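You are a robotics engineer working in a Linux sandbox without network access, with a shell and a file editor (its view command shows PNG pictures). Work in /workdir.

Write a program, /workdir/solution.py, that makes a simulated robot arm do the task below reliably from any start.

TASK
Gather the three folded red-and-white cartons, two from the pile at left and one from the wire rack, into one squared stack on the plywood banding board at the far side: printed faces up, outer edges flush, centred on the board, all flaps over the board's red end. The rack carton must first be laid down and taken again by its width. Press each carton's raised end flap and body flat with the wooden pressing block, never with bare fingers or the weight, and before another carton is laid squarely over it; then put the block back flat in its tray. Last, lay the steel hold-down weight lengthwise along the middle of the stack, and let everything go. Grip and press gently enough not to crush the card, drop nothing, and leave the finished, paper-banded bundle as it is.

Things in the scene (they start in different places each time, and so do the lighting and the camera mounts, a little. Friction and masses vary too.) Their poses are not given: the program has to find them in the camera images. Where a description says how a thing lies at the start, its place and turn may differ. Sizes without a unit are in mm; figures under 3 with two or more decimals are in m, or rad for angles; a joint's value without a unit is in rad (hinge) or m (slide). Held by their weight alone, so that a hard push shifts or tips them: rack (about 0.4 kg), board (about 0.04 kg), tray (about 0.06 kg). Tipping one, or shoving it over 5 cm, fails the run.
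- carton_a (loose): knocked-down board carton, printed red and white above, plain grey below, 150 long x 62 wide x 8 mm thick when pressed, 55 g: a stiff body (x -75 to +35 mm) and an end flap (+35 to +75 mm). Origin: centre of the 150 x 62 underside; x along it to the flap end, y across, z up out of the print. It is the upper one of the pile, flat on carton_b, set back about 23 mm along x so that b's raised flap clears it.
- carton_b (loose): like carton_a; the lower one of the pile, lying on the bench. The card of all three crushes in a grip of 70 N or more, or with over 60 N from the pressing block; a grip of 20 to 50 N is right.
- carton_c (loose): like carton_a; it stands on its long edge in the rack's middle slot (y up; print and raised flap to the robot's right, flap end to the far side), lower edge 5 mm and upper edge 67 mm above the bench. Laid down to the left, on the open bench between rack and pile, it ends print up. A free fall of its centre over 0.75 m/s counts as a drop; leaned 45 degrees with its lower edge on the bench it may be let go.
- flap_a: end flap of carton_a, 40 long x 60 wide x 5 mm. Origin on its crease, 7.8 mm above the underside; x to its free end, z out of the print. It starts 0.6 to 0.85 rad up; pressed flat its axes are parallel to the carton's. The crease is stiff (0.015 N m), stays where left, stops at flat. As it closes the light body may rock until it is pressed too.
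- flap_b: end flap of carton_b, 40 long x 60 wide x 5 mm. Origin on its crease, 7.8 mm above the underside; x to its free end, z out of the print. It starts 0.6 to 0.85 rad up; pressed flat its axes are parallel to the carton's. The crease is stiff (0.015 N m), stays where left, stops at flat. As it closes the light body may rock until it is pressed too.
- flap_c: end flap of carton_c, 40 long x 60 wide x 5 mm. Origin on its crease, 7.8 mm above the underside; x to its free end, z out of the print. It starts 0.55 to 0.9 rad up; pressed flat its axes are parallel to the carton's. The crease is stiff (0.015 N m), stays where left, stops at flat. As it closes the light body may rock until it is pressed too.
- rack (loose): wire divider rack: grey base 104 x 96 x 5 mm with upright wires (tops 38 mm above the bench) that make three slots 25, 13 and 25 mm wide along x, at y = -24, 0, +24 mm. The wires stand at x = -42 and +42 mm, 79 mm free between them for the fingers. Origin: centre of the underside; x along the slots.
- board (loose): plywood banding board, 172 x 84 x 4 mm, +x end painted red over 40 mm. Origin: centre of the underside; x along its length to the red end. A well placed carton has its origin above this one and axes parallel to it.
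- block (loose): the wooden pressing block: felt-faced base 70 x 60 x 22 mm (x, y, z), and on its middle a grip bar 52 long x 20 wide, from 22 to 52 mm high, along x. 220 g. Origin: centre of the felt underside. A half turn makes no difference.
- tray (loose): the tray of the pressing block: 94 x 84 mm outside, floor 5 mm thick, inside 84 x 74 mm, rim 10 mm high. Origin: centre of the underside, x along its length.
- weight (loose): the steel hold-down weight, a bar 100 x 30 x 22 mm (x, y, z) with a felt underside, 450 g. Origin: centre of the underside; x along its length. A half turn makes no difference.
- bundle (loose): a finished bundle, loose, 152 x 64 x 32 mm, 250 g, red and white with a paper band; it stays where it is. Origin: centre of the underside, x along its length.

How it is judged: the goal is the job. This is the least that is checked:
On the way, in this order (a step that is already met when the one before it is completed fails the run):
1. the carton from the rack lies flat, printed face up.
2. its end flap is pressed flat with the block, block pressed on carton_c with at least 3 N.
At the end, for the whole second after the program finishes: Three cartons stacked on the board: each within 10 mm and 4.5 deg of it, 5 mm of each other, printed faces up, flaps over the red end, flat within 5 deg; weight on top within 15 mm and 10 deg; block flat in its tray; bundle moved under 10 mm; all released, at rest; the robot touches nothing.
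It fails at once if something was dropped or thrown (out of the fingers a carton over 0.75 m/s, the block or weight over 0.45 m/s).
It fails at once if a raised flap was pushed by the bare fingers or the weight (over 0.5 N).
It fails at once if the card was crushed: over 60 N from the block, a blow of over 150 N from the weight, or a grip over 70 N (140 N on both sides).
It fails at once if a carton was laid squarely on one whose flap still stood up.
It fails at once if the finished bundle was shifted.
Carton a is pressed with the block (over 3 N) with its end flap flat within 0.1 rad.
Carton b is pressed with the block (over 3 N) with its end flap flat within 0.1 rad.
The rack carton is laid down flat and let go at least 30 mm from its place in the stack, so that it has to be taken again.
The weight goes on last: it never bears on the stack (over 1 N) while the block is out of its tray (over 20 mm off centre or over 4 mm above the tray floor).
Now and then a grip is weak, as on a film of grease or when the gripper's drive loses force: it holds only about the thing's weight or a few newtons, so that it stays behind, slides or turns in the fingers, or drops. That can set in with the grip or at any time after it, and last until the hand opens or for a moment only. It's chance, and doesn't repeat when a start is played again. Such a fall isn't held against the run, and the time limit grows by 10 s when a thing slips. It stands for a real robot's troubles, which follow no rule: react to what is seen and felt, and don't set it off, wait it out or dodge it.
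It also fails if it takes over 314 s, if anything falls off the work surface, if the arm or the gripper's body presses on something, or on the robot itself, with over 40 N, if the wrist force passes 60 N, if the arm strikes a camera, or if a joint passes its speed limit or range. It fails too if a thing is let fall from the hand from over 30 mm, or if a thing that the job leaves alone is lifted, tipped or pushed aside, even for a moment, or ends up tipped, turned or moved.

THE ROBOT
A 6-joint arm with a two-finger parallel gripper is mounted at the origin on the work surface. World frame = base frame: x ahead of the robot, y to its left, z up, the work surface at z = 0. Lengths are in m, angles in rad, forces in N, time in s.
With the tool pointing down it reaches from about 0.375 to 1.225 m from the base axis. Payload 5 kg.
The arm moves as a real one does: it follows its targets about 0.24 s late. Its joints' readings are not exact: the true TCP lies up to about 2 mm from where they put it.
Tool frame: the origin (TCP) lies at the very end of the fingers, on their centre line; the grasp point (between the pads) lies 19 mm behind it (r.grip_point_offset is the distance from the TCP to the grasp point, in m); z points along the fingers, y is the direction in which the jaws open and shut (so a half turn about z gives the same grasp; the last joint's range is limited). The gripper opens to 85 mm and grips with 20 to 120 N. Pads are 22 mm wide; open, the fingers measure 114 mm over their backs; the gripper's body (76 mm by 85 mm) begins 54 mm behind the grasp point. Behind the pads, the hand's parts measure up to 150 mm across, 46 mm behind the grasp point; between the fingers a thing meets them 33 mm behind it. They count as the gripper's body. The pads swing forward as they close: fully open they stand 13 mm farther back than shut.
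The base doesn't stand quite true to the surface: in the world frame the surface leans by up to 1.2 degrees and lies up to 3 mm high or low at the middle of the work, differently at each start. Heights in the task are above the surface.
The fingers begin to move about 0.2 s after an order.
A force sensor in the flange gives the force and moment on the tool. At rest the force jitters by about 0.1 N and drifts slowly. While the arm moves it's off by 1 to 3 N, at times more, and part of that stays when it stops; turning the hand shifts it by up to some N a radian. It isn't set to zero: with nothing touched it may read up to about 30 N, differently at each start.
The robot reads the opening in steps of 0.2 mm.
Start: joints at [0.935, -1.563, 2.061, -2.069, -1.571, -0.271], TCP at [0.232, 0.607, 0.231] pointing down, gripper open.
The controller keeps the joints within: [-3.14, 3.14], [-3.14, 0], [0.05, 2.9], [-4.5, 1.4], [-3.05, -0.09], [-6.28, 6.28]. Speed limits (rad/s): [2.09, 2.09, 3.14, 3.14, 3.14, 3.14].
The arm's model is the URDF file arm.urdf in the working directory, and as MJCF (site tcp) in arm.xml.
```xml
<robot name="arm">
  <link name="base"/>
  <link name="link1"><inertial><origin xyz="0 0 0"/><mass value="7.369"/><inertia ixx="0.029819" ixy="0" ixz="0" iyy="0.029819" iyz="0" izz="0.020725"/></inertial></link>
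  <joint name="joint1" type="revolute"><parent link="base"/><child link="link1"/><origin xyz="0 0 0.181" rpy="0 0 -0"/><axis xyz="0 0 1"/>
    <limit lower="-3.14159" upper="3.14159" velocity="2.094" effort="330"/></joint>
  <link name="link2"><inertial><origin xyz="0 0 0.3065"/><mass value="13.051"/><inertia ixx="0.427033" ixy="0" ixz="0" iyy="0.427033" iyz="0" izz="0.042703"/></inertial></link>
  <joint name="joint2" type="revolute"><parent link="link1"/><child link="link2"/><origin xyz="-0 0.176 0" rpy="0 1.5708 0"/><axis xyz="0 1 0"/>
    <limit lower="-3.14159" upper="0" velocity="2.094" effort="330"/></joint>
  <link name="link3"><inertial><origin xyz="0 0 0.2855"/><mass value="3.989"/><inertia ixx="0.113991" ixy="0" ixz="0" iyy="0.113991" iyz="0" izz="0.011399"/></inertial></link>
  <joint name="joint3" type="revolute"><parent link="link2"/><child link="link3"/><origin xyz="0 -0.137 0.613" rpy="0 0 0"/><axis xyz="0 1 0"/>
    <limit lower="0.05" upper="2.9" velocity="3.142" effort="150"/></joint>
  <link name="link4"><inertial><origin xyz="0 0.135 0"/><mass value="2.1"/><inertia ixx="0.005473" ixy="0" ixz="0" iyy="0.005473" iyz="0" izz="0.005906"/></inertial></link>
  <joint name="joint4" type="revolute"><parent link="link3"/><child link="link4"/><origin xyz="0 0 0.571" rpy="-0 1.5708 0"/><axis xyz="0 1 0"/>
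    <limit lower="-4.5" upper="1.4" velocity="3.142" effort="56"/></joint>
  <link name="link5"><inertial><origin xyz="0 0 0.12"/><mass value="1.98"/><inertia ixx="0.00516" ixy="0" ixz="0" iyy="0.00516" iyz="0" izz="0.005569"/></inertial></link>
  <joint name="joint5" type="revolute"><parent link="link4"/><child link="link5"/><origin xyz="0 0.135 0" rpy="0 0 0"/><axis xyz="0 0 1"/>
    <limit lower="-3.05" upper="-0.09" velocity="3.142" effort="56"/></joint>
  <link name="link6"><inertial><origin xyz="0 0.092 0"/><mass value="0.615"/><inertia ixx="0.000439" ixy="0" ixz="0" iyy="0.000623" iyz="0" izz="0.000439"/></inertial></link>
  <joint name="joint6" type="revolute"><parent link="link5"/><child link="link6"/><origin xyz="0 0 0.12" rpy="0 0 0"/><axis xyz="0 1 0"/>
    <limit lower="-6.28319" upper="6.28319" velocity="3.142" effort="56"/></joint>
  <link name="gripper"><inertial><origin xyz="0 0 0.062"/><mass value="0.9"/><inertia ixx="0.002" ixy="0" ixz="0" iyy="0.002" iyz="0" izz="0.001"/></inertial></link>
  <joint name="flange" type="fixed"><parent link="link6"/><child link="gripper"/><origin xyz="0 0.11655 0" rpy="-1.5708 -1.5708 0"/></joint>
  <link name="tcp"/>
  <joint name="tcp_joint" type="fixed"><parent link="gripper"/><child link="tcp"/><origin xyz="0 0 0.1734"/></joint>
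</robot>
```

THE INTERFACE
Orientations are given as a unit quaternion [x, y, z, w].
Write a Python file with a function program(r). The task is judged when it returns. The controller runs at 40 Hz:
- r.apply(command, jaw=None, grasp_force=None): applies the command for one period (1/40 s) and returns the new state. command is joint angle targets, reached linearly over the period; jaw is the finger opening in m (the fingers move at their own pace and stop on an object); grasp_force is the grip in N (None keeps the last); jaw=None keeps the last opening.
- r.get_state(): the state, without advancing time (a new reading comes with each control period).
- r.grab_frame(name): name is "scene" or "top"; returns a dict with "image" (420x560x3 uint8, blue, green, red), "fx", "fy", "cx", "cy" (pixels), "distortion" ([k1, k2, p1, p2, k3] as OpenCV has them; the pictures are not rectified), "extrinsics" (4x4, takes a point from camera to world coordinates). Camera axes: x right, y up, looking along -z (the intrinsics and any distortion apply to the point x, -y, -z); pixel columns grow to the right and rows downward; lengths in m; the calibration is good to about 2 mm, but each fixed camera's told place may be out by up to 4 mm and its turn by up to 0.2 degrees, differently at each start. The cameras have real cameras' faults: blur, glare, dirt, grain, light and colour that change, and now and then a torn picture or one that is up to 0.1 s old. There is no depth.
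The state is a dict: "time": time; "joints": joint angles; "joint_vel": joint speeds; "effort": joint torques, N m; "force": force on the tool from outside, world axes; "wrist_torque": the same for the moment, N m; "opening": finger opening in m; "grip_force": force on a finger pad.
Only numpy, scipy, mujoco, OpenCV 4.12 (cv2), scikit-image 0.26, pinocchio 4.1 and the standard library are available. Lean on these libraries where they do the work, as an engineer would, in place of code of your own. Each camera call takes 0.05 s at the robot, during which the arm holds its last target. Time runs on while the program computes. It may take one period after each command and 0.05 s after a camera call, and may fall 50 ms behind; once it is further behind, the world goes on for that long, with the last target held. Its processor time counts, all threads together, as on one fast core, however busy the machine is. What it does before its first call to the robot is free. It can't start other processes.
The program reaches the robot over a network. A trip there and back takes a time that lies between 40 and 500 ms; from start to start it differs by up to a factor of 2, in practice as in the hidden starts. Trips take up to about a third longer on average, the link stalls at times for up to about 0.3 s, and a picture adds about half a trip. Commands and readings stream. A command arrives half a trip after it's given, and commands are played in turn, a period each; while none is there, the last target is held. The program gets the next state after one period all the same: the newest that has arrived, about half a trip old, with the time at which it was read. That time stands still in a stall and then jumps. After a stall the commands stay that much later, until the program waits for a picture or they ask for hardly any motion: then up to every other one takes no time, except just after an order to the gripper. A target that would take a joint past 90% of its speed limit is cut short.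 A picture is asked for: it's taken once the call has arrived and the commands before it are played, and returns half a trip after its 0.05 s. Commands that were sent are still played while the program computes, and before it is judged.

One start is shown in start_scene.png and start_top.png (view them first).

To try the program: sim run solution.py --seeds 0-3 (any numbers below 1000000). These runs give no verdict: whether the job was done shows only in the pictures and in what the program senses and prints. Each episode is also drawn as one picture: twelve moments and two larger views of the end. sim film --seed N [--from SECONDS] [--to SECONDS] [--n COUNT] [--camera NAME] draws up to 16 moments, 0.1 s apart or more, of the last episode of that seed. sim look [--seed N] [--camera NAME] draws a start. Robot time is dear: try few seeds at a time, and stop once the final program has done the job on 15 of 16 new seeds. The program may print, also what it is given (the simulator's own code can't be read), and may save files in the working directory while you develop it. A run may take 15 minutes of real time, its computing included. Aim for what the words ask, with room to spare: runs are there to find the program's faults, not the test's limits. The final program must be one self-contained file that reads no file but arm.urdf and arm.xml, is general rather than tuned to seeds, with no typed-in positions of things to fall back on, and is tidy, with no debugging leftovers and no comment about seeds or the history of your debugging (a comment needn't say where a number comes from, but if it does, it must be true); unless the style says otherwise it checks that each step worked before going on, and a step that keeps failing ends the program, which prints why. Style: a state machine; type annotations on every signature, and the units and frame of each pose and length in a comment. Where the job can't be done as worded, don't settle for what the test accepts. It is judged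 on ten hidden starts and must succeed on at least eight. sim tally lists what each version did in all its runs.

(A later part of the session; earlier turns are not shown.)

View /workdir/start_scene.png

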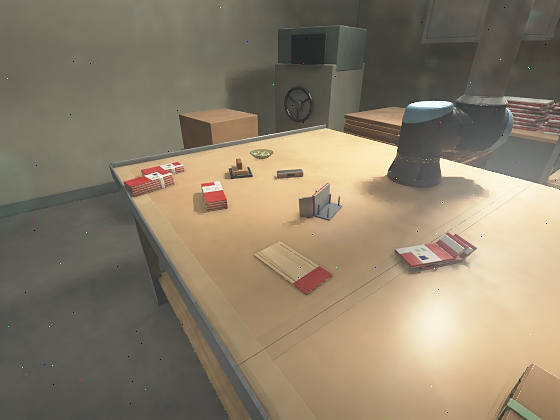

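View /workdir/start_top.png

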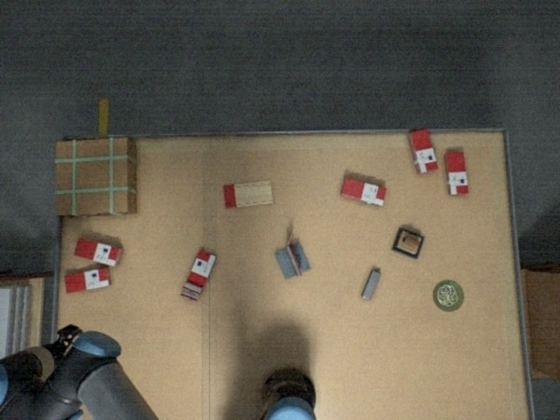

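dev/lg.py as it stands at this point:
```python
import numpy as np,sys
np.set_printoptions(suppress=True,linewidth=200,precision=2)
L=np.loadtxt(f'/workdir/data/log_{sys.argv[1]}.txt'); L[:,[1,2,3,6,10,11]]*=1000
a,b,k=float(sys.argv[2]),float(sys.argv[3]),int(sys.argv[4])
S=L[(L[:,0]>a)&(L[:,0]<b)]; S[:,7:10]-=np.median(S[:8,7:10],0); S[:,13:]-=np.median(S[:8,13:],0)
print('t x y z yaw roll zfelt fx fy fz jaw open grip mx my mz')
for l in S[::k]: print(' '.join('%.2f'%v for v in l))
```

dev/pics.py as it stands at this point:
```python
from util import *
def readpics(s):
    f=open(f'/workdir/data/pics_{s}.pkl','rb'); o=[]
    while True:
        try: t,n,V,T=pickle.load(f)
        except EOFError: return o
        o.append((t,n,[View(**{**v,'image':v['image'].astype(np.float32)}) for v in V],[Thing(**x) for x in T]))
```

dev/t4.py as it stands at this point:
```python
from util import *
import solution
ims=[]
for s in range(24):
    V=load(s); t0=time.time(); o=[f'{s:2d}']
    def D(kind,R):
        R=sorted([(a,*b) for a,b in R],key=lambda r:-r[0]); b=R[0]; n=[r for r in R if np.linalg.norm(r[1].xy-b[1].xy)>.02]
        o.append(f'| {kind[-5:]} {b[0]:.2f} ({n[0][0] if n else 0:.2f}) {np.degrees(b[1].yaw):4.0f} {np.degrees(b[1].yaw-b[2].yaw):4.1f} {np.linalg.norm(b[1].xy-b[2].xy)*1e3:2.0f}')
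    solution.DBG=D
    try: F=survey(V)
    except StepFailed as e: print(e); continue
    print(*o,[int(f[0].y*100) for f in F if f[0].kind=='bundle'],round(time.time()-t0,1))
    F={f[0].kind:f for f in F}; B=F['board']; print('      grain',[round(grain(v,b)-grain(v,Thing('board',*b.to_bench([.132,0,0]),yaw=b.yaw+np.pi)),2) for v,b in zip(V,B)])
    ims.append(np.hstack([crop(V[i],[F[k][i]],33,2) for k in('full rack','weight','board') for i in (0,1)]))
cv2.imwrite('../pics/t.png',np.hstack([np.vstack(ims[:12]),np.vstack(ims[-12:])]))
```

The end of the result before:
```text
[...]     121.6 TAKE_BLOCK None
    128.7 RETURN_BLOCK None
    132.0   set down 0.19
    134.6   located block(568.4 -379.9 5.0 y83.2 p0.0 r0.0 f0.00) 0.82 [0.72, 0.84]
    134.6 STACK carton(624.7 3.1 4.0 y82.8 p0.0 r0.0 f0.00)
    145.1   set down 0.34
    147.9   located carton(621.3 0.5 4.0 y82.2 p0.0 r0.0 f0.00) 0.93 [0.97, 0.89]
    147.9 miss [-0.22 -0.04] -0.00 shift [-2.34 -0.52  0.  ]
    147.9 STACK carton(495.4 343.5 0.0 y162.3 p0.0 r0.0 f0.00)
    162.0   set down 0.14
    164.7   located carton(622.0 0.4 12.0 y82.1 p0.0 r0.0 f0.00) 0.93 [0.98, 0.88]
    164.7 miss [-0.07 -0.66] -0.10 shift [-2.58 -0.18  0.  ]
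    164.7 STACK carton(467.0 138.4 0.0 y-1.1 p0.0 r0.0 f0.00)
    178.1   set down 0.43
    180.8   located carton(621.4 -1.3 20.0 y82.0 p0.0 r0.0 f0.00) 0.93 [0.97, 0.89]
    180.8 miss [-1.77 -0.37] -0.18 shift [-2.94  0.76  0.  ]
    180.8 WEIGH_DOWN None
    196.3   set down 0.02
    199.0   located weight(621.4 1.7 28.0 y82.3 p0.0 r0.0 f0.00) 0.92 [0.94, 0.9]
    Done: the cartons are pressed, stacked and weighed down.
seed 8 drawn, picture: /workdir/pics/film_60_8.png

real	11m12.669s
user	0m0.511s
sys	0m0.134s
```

```bash
cd /workdir/dev; cat > grips.py <<'E'
import numpy as np,sys
for s in sys.argv[1:]:
    L=np.loadtxt(f'/workdir/data/log_{s}.txt'); t,jaw,op,g=L[:,0],L[:,10]*1e3,L[:,11]*1e3,L[:,12]
    m=np.isin(np.round(jaw,1),(4,58,16,26)); i=0; o=[]
    while i<len(t):
        if m[i]:
            j=i
            while j<len(t) and m[j]: j+=1
            if j-i>12:
                f=np.flatnonzero(g[i:j]>15); k=i+(f[0] if len(f) else 0); w=np.flatnonzero(g[k:j]<15)
                o.append(f'[{jaw[i]:.0f} t{t[k]:.0f} {t[j-1]-t[k]:.0f}s o{np.median(op[k:j]):.1f} g{np.median(g[k:j]):.0f}/{g[k:j].max():.0f}'+(f' WEAK +{t[k+w[0]]-t[k]:.2f} n{len(w)}' if len(w) else '')+']')
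            i=j
        i+=1
    print(s,*o)
E
python grips.py 0 1 2 4 5 6 7 8; python lg.py 0 46.3 48 3; python lg.py 4 128.3 129.8 3; python lg.py 7 156.7 158.3 3;python lg.py 7 171.5 174 4; python - <<'E'
from pics import *
rows=[]
for s in (0,1,2,4,5,6,7,8):
    P=readpics(s); V,T=P[0][2:]; L=[p for p in P if p[3][0].kind=='block'][0]; C=[p for p in P[1:] if p[3][0].roll==0][0]
    rows.append(np.vstack([crop(V[0],T[6:8],24,4),crop(V[1],T[6:8],24,4),crop(L[2][0],[T[6],L[3][0]],24,4),crop(L[2][1],[T[6],L[3][0]],24,4),crop(V[0],T[4:6],24,4),crop(V[1],T[4:6],48,2)[:196,:196].repeat(1,0)[np.minimum(np.arange(196),193)][:,np.minimum(np.arange(196),193)],cv2.resize(crop(C[2][1],C[3],45,2,False),(196,196))]))
cv2.imwrite('../pics/t.png',np.hstack(rows))
E
```

View /workdir/pics/t.png

```text
0 [4 t46 1s o7.9 g2/23 WEAK +0.25 n41] [4 t57 8s o7.3 g23/24] [58 t75 11s o60.8 g25/26] [16 t95 46s o19.5 g22/25] [58 t151 5s o60.8 g24/24] [58 t165 10s o60.8 g24/25] [58 t183 7s o60.8 g24/24] [26 t200 9s o29.5 g22/23]
1 [4 t39 9s o7.3 g23/24] [58 t57 7s o60.8 g24/24] [16 t73 45s o19.5 g22/25] [58 t127 3s o60.8 g24/24] [58 t139 1s o61.7 g2/26 WEAK +0.25 n19] [58 t149 6s o60.8 g24/24] [58 t163 6s o60.8 g24/24] [26 t178 8s o29.5 g22/22]
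2 [4 t43 9s o7.3 g23/24] [58 t62 8s o60.8 g24/24] [16 t79 41s o19.5 g23/25] [58 t129 3s o60.8 g24/24] [58 t141 7s o60.8 g24/24] [58 t157 7s o60.8 g24/24] [26 t173 6s o29.5 g22/23]
4 [4 t39 8s o7.3 g23/23] [58 t57 8s o60.8 g24/24] [16 t74 43s o19.5 g22/25] [58 t129 1s o62.0 g2/25 WEAK +0.26 n22] [58 t139 7s o60.8 g24/24] [58 t155 5s o60.8 g24/24] [26 t170 7s o29.5 g22/23]
5 [4 t48 9s o7.3 g23/23] [58 t68 8s o60.8 g24/24] [16 t84 44s o19.5 g22/25] [58 t137 3s o60.8 g24/24] [58 t150 8s o60.8 g24/24] [58 t167 5s o60.8 g24/24] [26 t182 9s o29.5 g22/23]
6 [4 t40 8s o7.3 g22/23] [58 t58 8s o60.8 g24/24] [16 t74 43s o19.5 g22/25] [58 t126 4s o60.8 g24/24] [58 t140 8s o60.8 g24/24] [58 t157 7s o60.8 g24/24] [26 t173 9s o29.5 g22/23]
7 [4 t39 8s o7.3 g23/23] [58 t57 9s o60.8 g24/24] [16 t74 41s o19.5 g22/25] [58 t126 8s o60.8 g24/24] [58 t141 7s o60.8 g24/24] [26 t157 1s o29.5 g22/22 WEAK +0.77 n1] [26 t167 7s o29.5 g22/23]
8 [4 t42 8s o7.3 g23/23] [58 t61 7s o60.8 g24/24] [16 t77 42s o19.5 g22/26] [16 t129 3s o20.4 g20/21] [58 t141 4s o60.8 g24/24] [58 t154 8s o60.8 g24/24] [58 t171 7s o60.8 g24/24] [26 t186 10s o29.5 g22/22]
t x y z yaw roll zfelt fx fy fz jaw open grip mx my mz
46.31 578.63 72.48 49.00 0.00 0.00 49.01 0.46 0.10 -0.38 4.00 16.12 0.00 0.00 0.00 0.00
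46.39 578.63 72.48 49.00 0.00 0.00 49.00 0.07 0.16 -0.03 4.00 10.22 0.00 0.02 0.00 -0.00
46.48 578.63 72.48 49.00 0.00 0.00 49.05 0.16 -0.36 0.18 4.00 7.26 22.58 -0.03 -0.02 0.00
46.55 578.63 72.48 49.24 0.00 0.00 49.05 0.59 0.21 0.68 4.00 7.26 22.60 -0.05 -0.03 0.00
46.62 578.63 72.48 50.16 0.00 0.00 49.04 0.29 0.00 -0.18 4.00 7.26 22.58 0.04 -0.07 -0.00
46.69 578.63 72.48 52.04 0.00 0.00 49.03 0.31 0.17 -0.72 4.00 7.72 7.95 -0.00 -0.01 0.00
46.77 578.63 72.48 54.94 0.00 0.00 49.00 0.27 0.05 -0.62 4.00 7.94 2.12 0.00 -0.03 -0.00
46.79 578.63 72.48 58.78 0.00 0.00 49.00 0.42 0.47 -0.32 4.00 7.94 2.10 0.00 -0.02 0.00
46.87 578.63 72.48 63.38 0.00 0.00 49.00 0.35 0.08 -0.66 4.00 7.94 1.95 0.00 -0.02 -0.00
46.98 578.63 72.48 68.44 0.00 0.00 49.00 0.44 0.22 -0.35 4.00 7.94 1.93 -0.00 -0.02 -0.00
47.05 578.63 72.48 73.64 0.00 0.00 49.04 0.31 0.05 -0.79 4.00 7.94 1.93 -0.00 -0.01 -0.00
47.12 578.63 72.48 78.64 0.00 0.00 49.30 -0.17 0.31 -0.54 4.00 7.94 1.91 0.00 -0.01 -0.00
47.23 578.63 72.48 83.10 0.00 0.00 50.41 0.48 -0.22 -1.32 4.00 7.94 1.84 -0.01 0.00 0.00
47.28 578.63 72.48 86.76 0.00 0.00 51.65 0.35 0.14 -0.83 4.00 7.94 1.76 -0.01 0.01 0.00
47.38 578.63 72.48 89.44 0.00 0.00 54.61 0.47 0.03 -1.14 4.00 7.94 1.58 -0.04 0.00 -0.01
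47.45 578.63 72.48 91.10 0.00 0.00 57.96 0.56 -0.23 -1.25 4.00 7.94 1.35 -0.03 -0.00 0.00
47.52 578.63 72.48 91.85 0.00 0.00 62.00 0.65 0.06 -2.62 4.00 7.94 1.87 -0.03 -0.01 -0.00
47.59 578.63 72.48 92.00 0.00 0.00 66.02 0.22 -0.56 -0.97 4.00 7.72 1.88 -0.03 0.01 -0.00
47.62 578.65 72.53 92.00 0.00 -0.00 68.12 0.03 -0.28 -1.89 4.00 5.45 0.00 -0.02 -0.00 0.00
47.75 578.72 72.63 92.01 0.00 -0.00 76.01 0.27 0.64 -1.71 7.81 4.09 0.00 -0.01 0.00 -0.00
47.78 578.72 72.63 92.01 0.00 -0.00 78.00 0.89 0.06 -1.47 13.06 4.09 0.00 -0.02 -0.01 -0.00
47.90 578.72 72.63 92.01 0.00 -0.00 84.07 1.39 0.31 -1.30 18.31 4.09 0.00 -0.01 -0.02 -0.00
47.93 578.72 72.63 92.01 0.00 -0.00 85.48 1.47 0.32 -0.99 23.56 4.09 0.00 -0.01 -0.02 -0.01
t x y z yaw roll zfelt fx fy fz jaw open grip mx my mz
128.31 501.10 365.46 -3.08 0.50 0.00 -2.04 -0.45 -0.01 -0.46 59.00 79.90 0.00 0.01 -0.01 0.00
128.38 501.10 365.46 -3.08 0.50 0.00 -2.54 -0.18 0.38 0.21 58.00 79.90 0.00 0.00 -0.00 -0.00
128.44 501.10 365.46 -3.08 0.50 0.00 -2.76 -0.06 -0.18 -0.02 58.00 79.90 0.00 -0.00 0.00 0.00
128.50 501.10 365.46 -3.08 0.50 0.00 -2.89 0.62 -0.35 0.19 58.00 79.90 0.00 0.00 0.00 0.00
128.60 501.10 365.46 -3.08 0.50 0.00 -3.00 -0.30 -0.22 -0.16 58.00 74.46 0.00 0.00 0.01 0.00
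128.67 501.10 365.46 -3.08 0.50 0.00 -3.04 -0.34 0.20 -0.10 58.00 69.92 0.00 0.00 0.01 0.00
128.76 501.10 365.46 -3.08 0.50 0.00 -3.06 -0.20 -0.42 0.33 58.00 63.33 0.48 -0.19 -0.09 -0.00
128.82 501.10 365.46 -3.08 0.50 0.00 -3.06 -3.09 -1.30 12.66 58.00 61.52 10.76 -0.28 0.87 0.00
128.88 501.10 365.46 -2.92 0.50 0.00 -2.84 -2.08 -0.85 6.09 58.00 61.06 22.31 -0.21 0.56 -0.01
128.96 501.10 365.46 -1.12 0.50 0.00 -2.83 -1.53 -0.94 5.86 58.00 61.06 22.37 -0.20 0.51 -0.01
129.02 501.10 365.46 3.14 0.50 0.00 -2.85 0.08 -0.15 -1.14 58.00 60.84 24.93 0.02 -0.03 -0.01
129.12 501.10 365.46 9.01 0.50 0.00 -3.06 0.01 0.07 -0.60 58.00 61.74 3.32 0.02 0.02 -0.00
129.20 501.10 365.46 14.86 0.50 0.00 -3.08 -0.05 -0.24 -0.37 58.00 61.97 2.03 0.00 0.01 -0.00
129.28 501.10 365.46 19.04 0.50 0.00 -3.08 -0.37 -0.16 -0.44 58.00 61.97 1.89 0.00 0.01 0.00
129.36 501.10 365.46 20.78 0.50 0.00 -3.04 0.18 -0.21 -0.60 58.00 61.97 1.87 0.02 -0.00 -0.00
129.39 501.11 365.46 20.92 0.50 0.00 -2.91 0.14 0.06 -0.60 58.00 61.97 1.85 0.01 -0.00 -0.00
129.45 501.23 365.50 20.92 0.50 0.00 -2.30 -0.43 0.31 -1.19 58.00 61.97 1.72 0.02 0.00 0.00
129.56 501.78 365.61 20.92 0.51 0.00 1.00 -0.16 -0.09 -1.84 58.00 61.97 0.82 0.01 -0.01 -0.01
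129.65 502.51 365.74 20.92 0.51 0.00 5.99 0.19 0.91 -1.92 60.32 58.11 0.00 0.02 -0.00 -0.00
129.73 502.51 365.74 20.92 0.51 0.00 11.10 0.10 0.29 -0.49 65.57 58.11 0.00 0.02 0.01 -0.00
129.79 502.51 365.74 20.92 0.51 0.00 14.23 -0.16 0.55 -0.39 70.82 58.11 0.00 0.02 0.01 -0.01
t x y z yaw roll zfelt fx fy fz jaw open grip mx my mz
156.72 505.91 -446.05 6.53 0.76 0.00 6.98 -0.07 0.24 -0.11 31.00 51.98 0.00 0.00 -0.00 -0.00
156.79 505.91 -446.05 6.53 0.76 0.00 6.76 -0.02 -0.12 -0.09 26.00 51.98 0.00 -0.00 0.00 -0.00
156.87 505.91 -446.05 6.53 0.76 0.00 6.65 0.02 -0.29 0.07 26.00 50.62 0.00 -0.00 -0.00 -0.00
156.91 505.91 -446.05 6.53 0.76 0.00 6.61 0.04 0.07 -0.01 26.00 47.67 0.00 0.00 -0.00 -0.01
157.01 505.91 -446.05 6.53 0.76 0.00 6.56 0.02 -0.30 -0.11 26.00 40.63 0.00 -0.00 -0.00 0.00
157.09 505.91 -446.05 6.53 0.76 0.00 6.54 0.31 -0.12 -0.08 26.00 34.96 0.00 -0.01 -0.00 0.00
157.16 505.91 -446.05 6.53 0.76 0.00 6.58 0.69 -0.94 0.60 26.00 30.19 0.17 -0.07 -0.02 -0.00
157.23 505.91 -446.05 6.65 0.76 0.00 6.71 -0.15 -0.01 3.10 26.00 29.51 22.46 0.08 -0.01 0.00
157.30 505.91 -446.05 8.19 0.76 0.00 6.72 -0.04 0.19 2.60 26.00 29.51 22.46 0.07 0.01 0.00
157.38 505.91 -446.05 12.17 0.76 0.00 6.71 0.06 -0.04 2.16 26.00 29.51 22.39 0.01 -0.06 -0.02
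157.47 505.91 -446.05 18.46 0.76 0.00 6.71 -0.00 -0.09 2.52 26.00 29.51 22.41 0.01 -0.05 -0.02
157.54 505.91 -446.05 26.15 0.76 0.00 6.71 0.39 0.08 2.38 26.00 29.51 22.41 0.00 -0.06 -0.03
157.61 505.91 -446.05 33.90 0.76 0.00 6.74 0.89 -0.78 -1.02 26.00 29.51 22.06 -0.24 -0.21 -0.00
157.69 505.91 -446.05 40.37 0.76 0.00 7.17 0.58 -0.48 -1.90 26.00 29.51 21.87 -0.15 -0.14 0.00
157.77 505.91 -446.05 44.59 0.76 0.00 8.93 -0.09 -0.37 -2.52 26.00 29.28 21.87 -0.16 -0.14 0.01
157.83 505.91 -446.05 46.34 0.76 0.00 11.92 -0.02 -0.07 -3.02 26.00 29.28 21.86 -0.16 -0.14 0.01
157.93 505.91 -446.05 46.53 0.76 0.00 18.15 -0.07 -0.55 -2.98 26.00 28.83 21.78 -0.06 -0.04 0.00
157.98 505.92 -446.05 46.53 0.76 0.00 23.04 -1.26 -0.72 -0.84 28.76 26.10 0.00 -0.01 0.02 0.02
158.07 505.92 -446.05 46.53 0.76 0.00 30.33 0.00 -0.22 -0.89 34.01 26.10 0.00 -0.00 0.00 0.00
158.14 505.92 -446.05 46.53 0.76 0.00 36.12 -0.52 -0.92 -0.77 39.26 26.10 0.00 -0.01 0.01 0.01
158.21 505.92 -446.05 46.53 0.76 0.00 40.07 -0.64 -0.15 -0.40 44.51 26.10 0.00 -0.01 0.01 0.01
t x y z yaw roll zfelt fx fy fz jaw open grip mx my mz
171.53 737.26 47.54 46.53 1.29 0.00 46.09 0.51 -0.09 -0.57 26.00 29.51 22.16 -0.04 -0.01 0.01
171.57 730.80 46.96 46.53 1.30 0.00 46.09 0.00 0.00 0.00 26.00 29.51 22.17 0.00 0.00 0.00
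171.57 725.99 46.41 46.53 1.30 0.00 46.09 0.00 0.00 0.00 26.00 29.51 22.17 0.00 0.00 0.00
171.83 722.65 45.95 46.53 1.30 0.00 46.15 0.16 -0.53 -2.13 26.00 29.51 22.17 -0.06 0.15 0.00
171.93 720.58 45.62 46.53 1.30 0.00 46.16 -0.23 -0.27 -2.12 26.00 29.51 22.17 -0.08 0.16 -0.00
172.03 719.49 45.41 46.53 1.30 0.00 46.15 -0.36 -0.18 -2.32 26.00 29.51 22.17 -0.09 0.17 0.01
172.10 719.10 45.33 46.53 1.30 0.00 46.15 -0.34 0.73 -2.14 26.00 29.51 22.17 -0.11 0.17 0.01
172.22 719.05 45.32 46.53 1.30 0.00 46.13 -1.06 -0.30 -1.57 26.00 29.51 22.17 -0.10 0.18 0.01
172.32 719.05 45.32 46.10 1.30 0.00 46.12 -0.72 -0.26 -1.93 26.00 29.51 22.17 -0.12 0.18 0.02
172.42 719.05 45.32 44.07 1.30 0.00 46.18 -0.66 -0.79 -0.34 26.00 29.51 22.17 -0.11 0.15 0.01
172.53 719.05 45.32 40.81 1.30 0.00 46.11 -0.69 -0.17 -2.06 26.00 29.51 22.17 -0.12 0.16 0.01
172.62 719.05 45.32 37.76 1.30 0.00 46.10 -1.23 -0.32 -1.78 26.00 29.51 22.17 -0.13 0.15 0.01
172.71 719.05 45.32 36.20 1.30 0.00 46.11 -0.52 -0.78 -1.36 26.00 29.51 22.17 -0.12 0.15 0.01
172.82 719.05 45.32 36.03 1.30 0.00 45.94 -0.60 -0.47 -1.03 26.00 29.51 22.17 -0.12 0.12 0.00
172.93 719.05 45.32 36.03 1.30 0.00 44.79 -0.52 -0.33 -0.80 26.00 29.51 22.17 -0.11 0.12 0.01
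173.02 719.05 45.32 36.03 1.30 0.00 43.08 -0.52 -0.45 -0.89 26.00 29.51 22.17 -0.12 0.13 0.02
173.13 719.05 45.32 36.03 1.30 0.00 40.05 -0.94 0.35 -1.13 26.00 29.51 22.17 -0.10 0.12 0.02
173.22 719.05 45.32 36.03 1.30 0.00 38.01 -1.41 -0.52 -1.20 26.00 29.51 22.17 -0.11 0.13 0.01
173.33 719.05 45.32 36.03 1.30 0.00 36.62 -0.96 0.21 -1.13 26.00 29.51 22.17 -0.11 0.12 0.01
173.43 719.05 45.32 35.94 1.30 0.00 36.08 -0.61 0.07 -1.10 26.00 29.51 22.17 -0.11 0.12 0.01
173.53 719.05 45.32 35.76 1.30 0.00 35.81 -0.86 -0.04 0.29 26.00 29.51 22.29 -0.10 0.23 0.01
173.60 719.05 45.32 35.58 1.30 0.00 35.79 -1.38 -0.08 1.29 26.00 29.51 22.41 -0.07 0.36 0.01
173.73 719.05 45.32 35.93 1.30 0.00 35.77 -2.39 0.13 2.21 26.00 29.51 22.53 -0.06 0.48 0.01
173.82 719.05 45.32 35.93 1.30 0.00 35.75 -2.84 0.20 3.42 36.51 29.51 22.70 -0.04 0.66 0.01
173.93 719.05 45.32 35.93 1.30 0.00 35.72 -4.10 0.14 6.58 43.51 29.51 23.04 0.01 0.99 0.01
```

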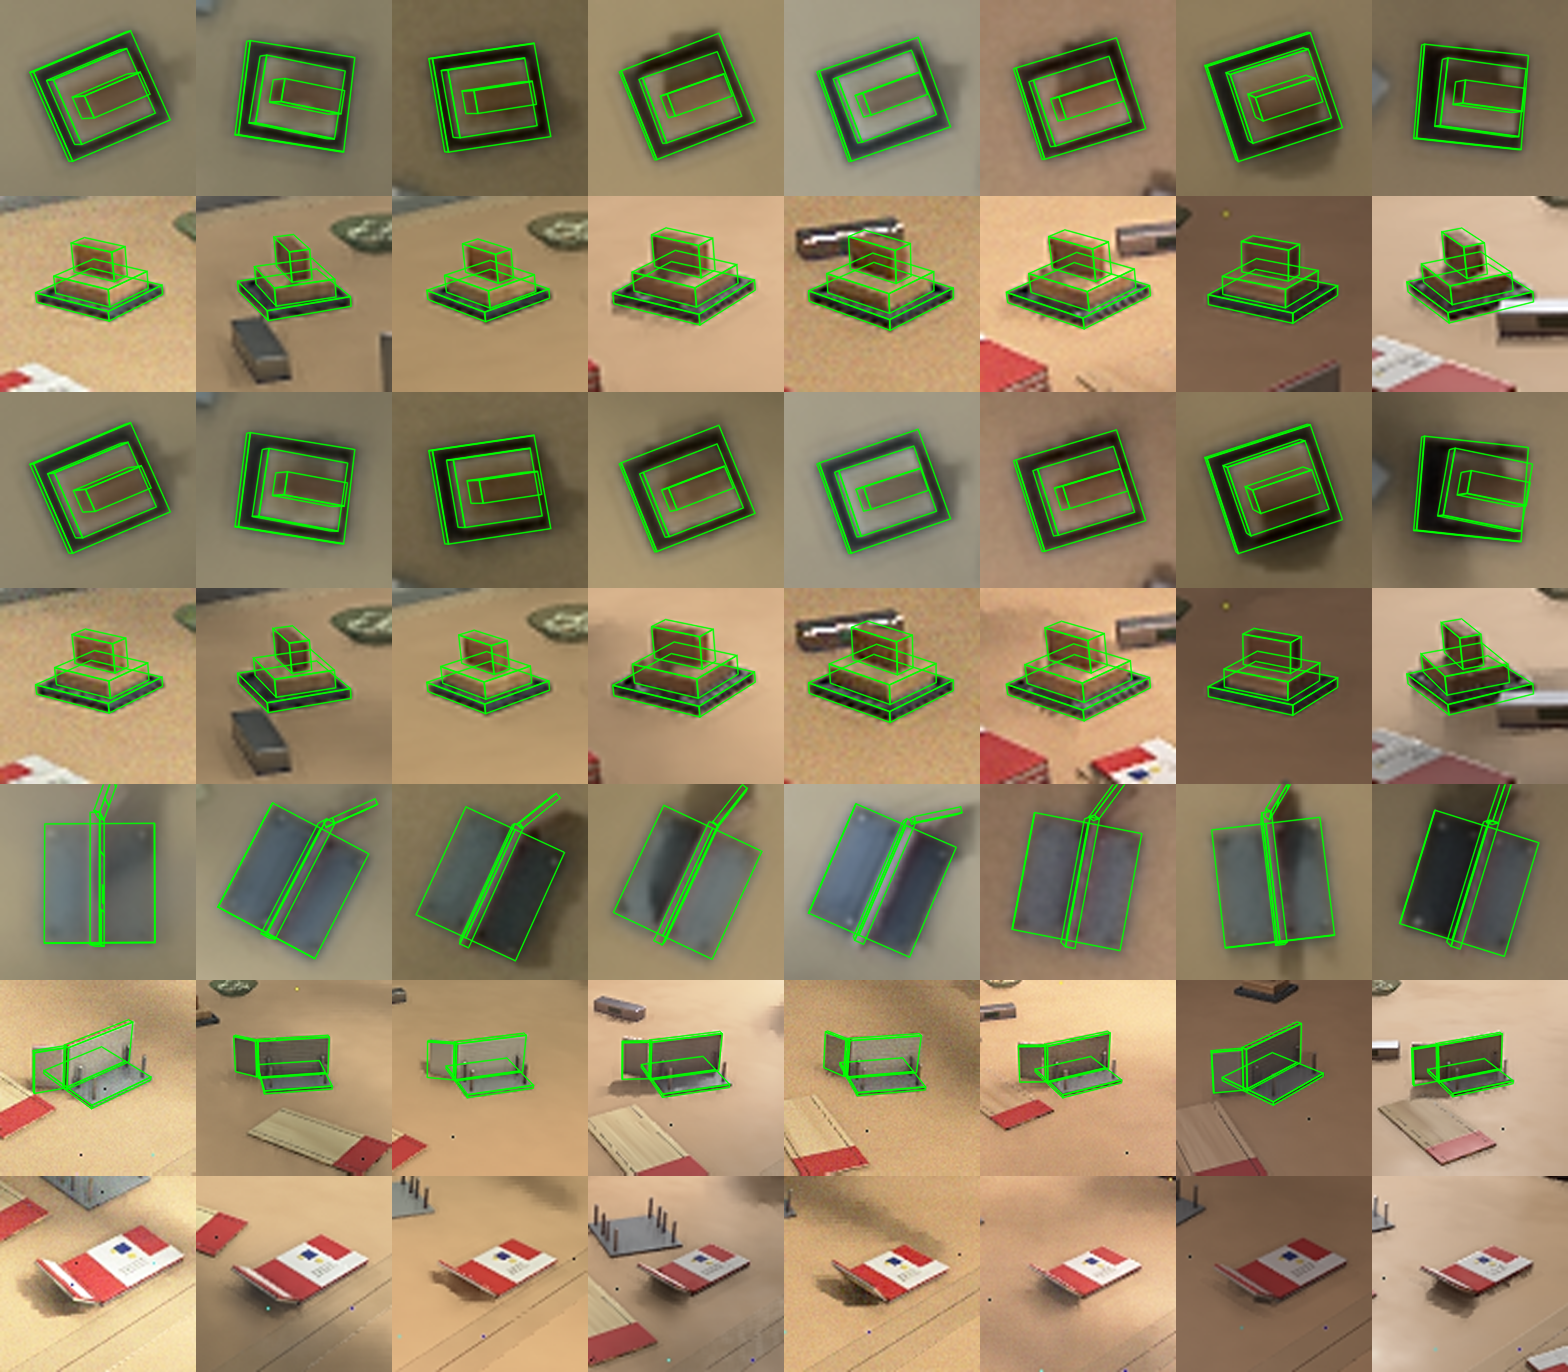

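```bash
cd /workdir/dev; cat > t5.py <<'E'
from pics import *
for s in (0,1,2,4,5,6,7,8):
    P=readpics(s); board=P[0][3][0]; o=[]; ob=[]; stack={}
    for t,n,V,T in P[1:]:
        for c in T:
            if c.kind!='carton' or c.roll>1: continue
            on=np.linalg.norm(c.xy-board.xy)<.02
            if on: stack[round(c.z,3)]=c
            oth=[board]+[x for x in stack.values() if x.z<c.z-.001]
            F=np.arange(0,.95,.1); W=[Window(v,[replace(c,flap=.9),replace(c,flap=0.)],oth,.6) for v in V]; sc=[]
            for f in F:
                x=replace(c,flap=f); l=0
                for w in W:
                    u=copy(w); u.subjects=[x]; u.things=[k for k in w.things if k not in w.subjects]+[x]; l+=u.likeness()
                sc.append(l)
            sc=np.array(sc); o.append(f'{F[sc.argmax()]:.1f}({sc[3:].max()-sc[0]:+.2f})')
            if on:
                b=replace(board); fit(V,{b:PLANAR},list(stack.values()),(1.2,.6)); ob.append(np.r_[b.offset_from(board)*1e3,np.degrees(b.yaw-board.yaw)].round(1))
    print(s,*o); print('   board',*ob)
E
python t5.py
```

```text
0 0.6(+0.17) 0.9(+0.23) 0.8(+0.23) 0.0(-0.12) 0.0(-0.08) 0.0(-0.05) 0.0(-0.05) 0.0(-0.02) 0.0(-0.04)
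   board [-0.5 -0.6  0.3] [-1.1 -1.   0.1] [-1.2 -1.2 -0.1] [-1.7 -1.8  0.2] [-2.2 -2.2  0.3]
1 0.6(+0.13) 0.7(+0.16) 0.7(+0.21) 0.0(-0.12) 0.0(-0.11) 0.0(-0.10) 0.0(-0.10) 0.0(-0.10) 0.0(-0.06) 0.0(-0.08)
   board [-0.2 -0.5  0. ] [-1.3 -1.1  0.4] [-0.6 -1.4 -0.2] [-1.5 -1.6 -0.1] [-1.9 -3.   0.5]
2 0.5(+0.14) 0.8(+0.18) 0.8(+0.23) 0.0(-0.12) 0.0(-0.10) 0.0(-0.10) 0.0(-0.10) 0.0(-0.07) 0.0(-0.08)
   board [-1.8 -0.5  0.5] [-1.6 -1.   0.1] [-2.  -1.2  0. ] [-2.9 -0.8 -0.2] [-3.  -0.4 -0.5]
4 0.6(+0.11) 0.6(+0.14) 0.7(+0.16) 0.0(-0.10) 0.0(-0.01) 0.0(-0.05) 0.0(-0.02) 0.0(-0.04) 0.0(-0.05)
   board [ 1.3 -5.9  4.1] [ 1.8 -5.8  2.9] [ 2.5 -6.   1.4] [  3.6 -10.1   1.9]
5 0.8(+0.16) 0.7(+0.19) 0.7(+0.25) 0.0(-0.11) 0.0(-0.10) 0.0(-0.07) 0.0(-0.06) 0.0(-0.06) 0.0(-0.06)
   board [-1.1 -4.8  2.5] [-0.9 -5.9  3. ] [-1.3 -2.3  0.3] [-2.  -3.3  0.7] [-2.5 -3.8  0.6]
6 0.6(+0.11) 0.8(+0.16) 0.7(+0.16) 0.0(-0.11) 0.0(-0.08) 0.0(-0.07) 0.0(-0.08) 0.0(-0.08) 0.0(-0.08)
   board [ 0.5 -5.1  1.4] [ 0.4 -5.4  2.2] [ 0.4 -4.2  0.6] [ 0.6 -5.6  1.2] [ 1.8 -8.5  2.5]
7 0.6(+0.13) 0.8(+0.18) 0.6(+0.14) 0.0(-0.12) 0.0(-0.04) 0.0(-0.07) 0.0(-0.06) 0.0(-0.06)
   board [-0.5  0.2 -0.1] [-0.5 -0.4 -0.1] [-0.4  3.6 -2.8] [-0.2  6.6 -2.9]
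8 0.5(+0.13) 0.7(+0.17) 0.7(+0.16) 0.0(-0.06) 0.0(-0.10) 0.0(-0.06) 0.0(-0.05) 0.4(+0.00) 0.0(-0.01)
   board [ 4.4 -5.9  1.4] [ 0.5 -1.2  0.3] [ 3.8 -6.2  1.1] [ 3.3 -5.2  0.8] [ 3.7 -5.4  0.7]
```

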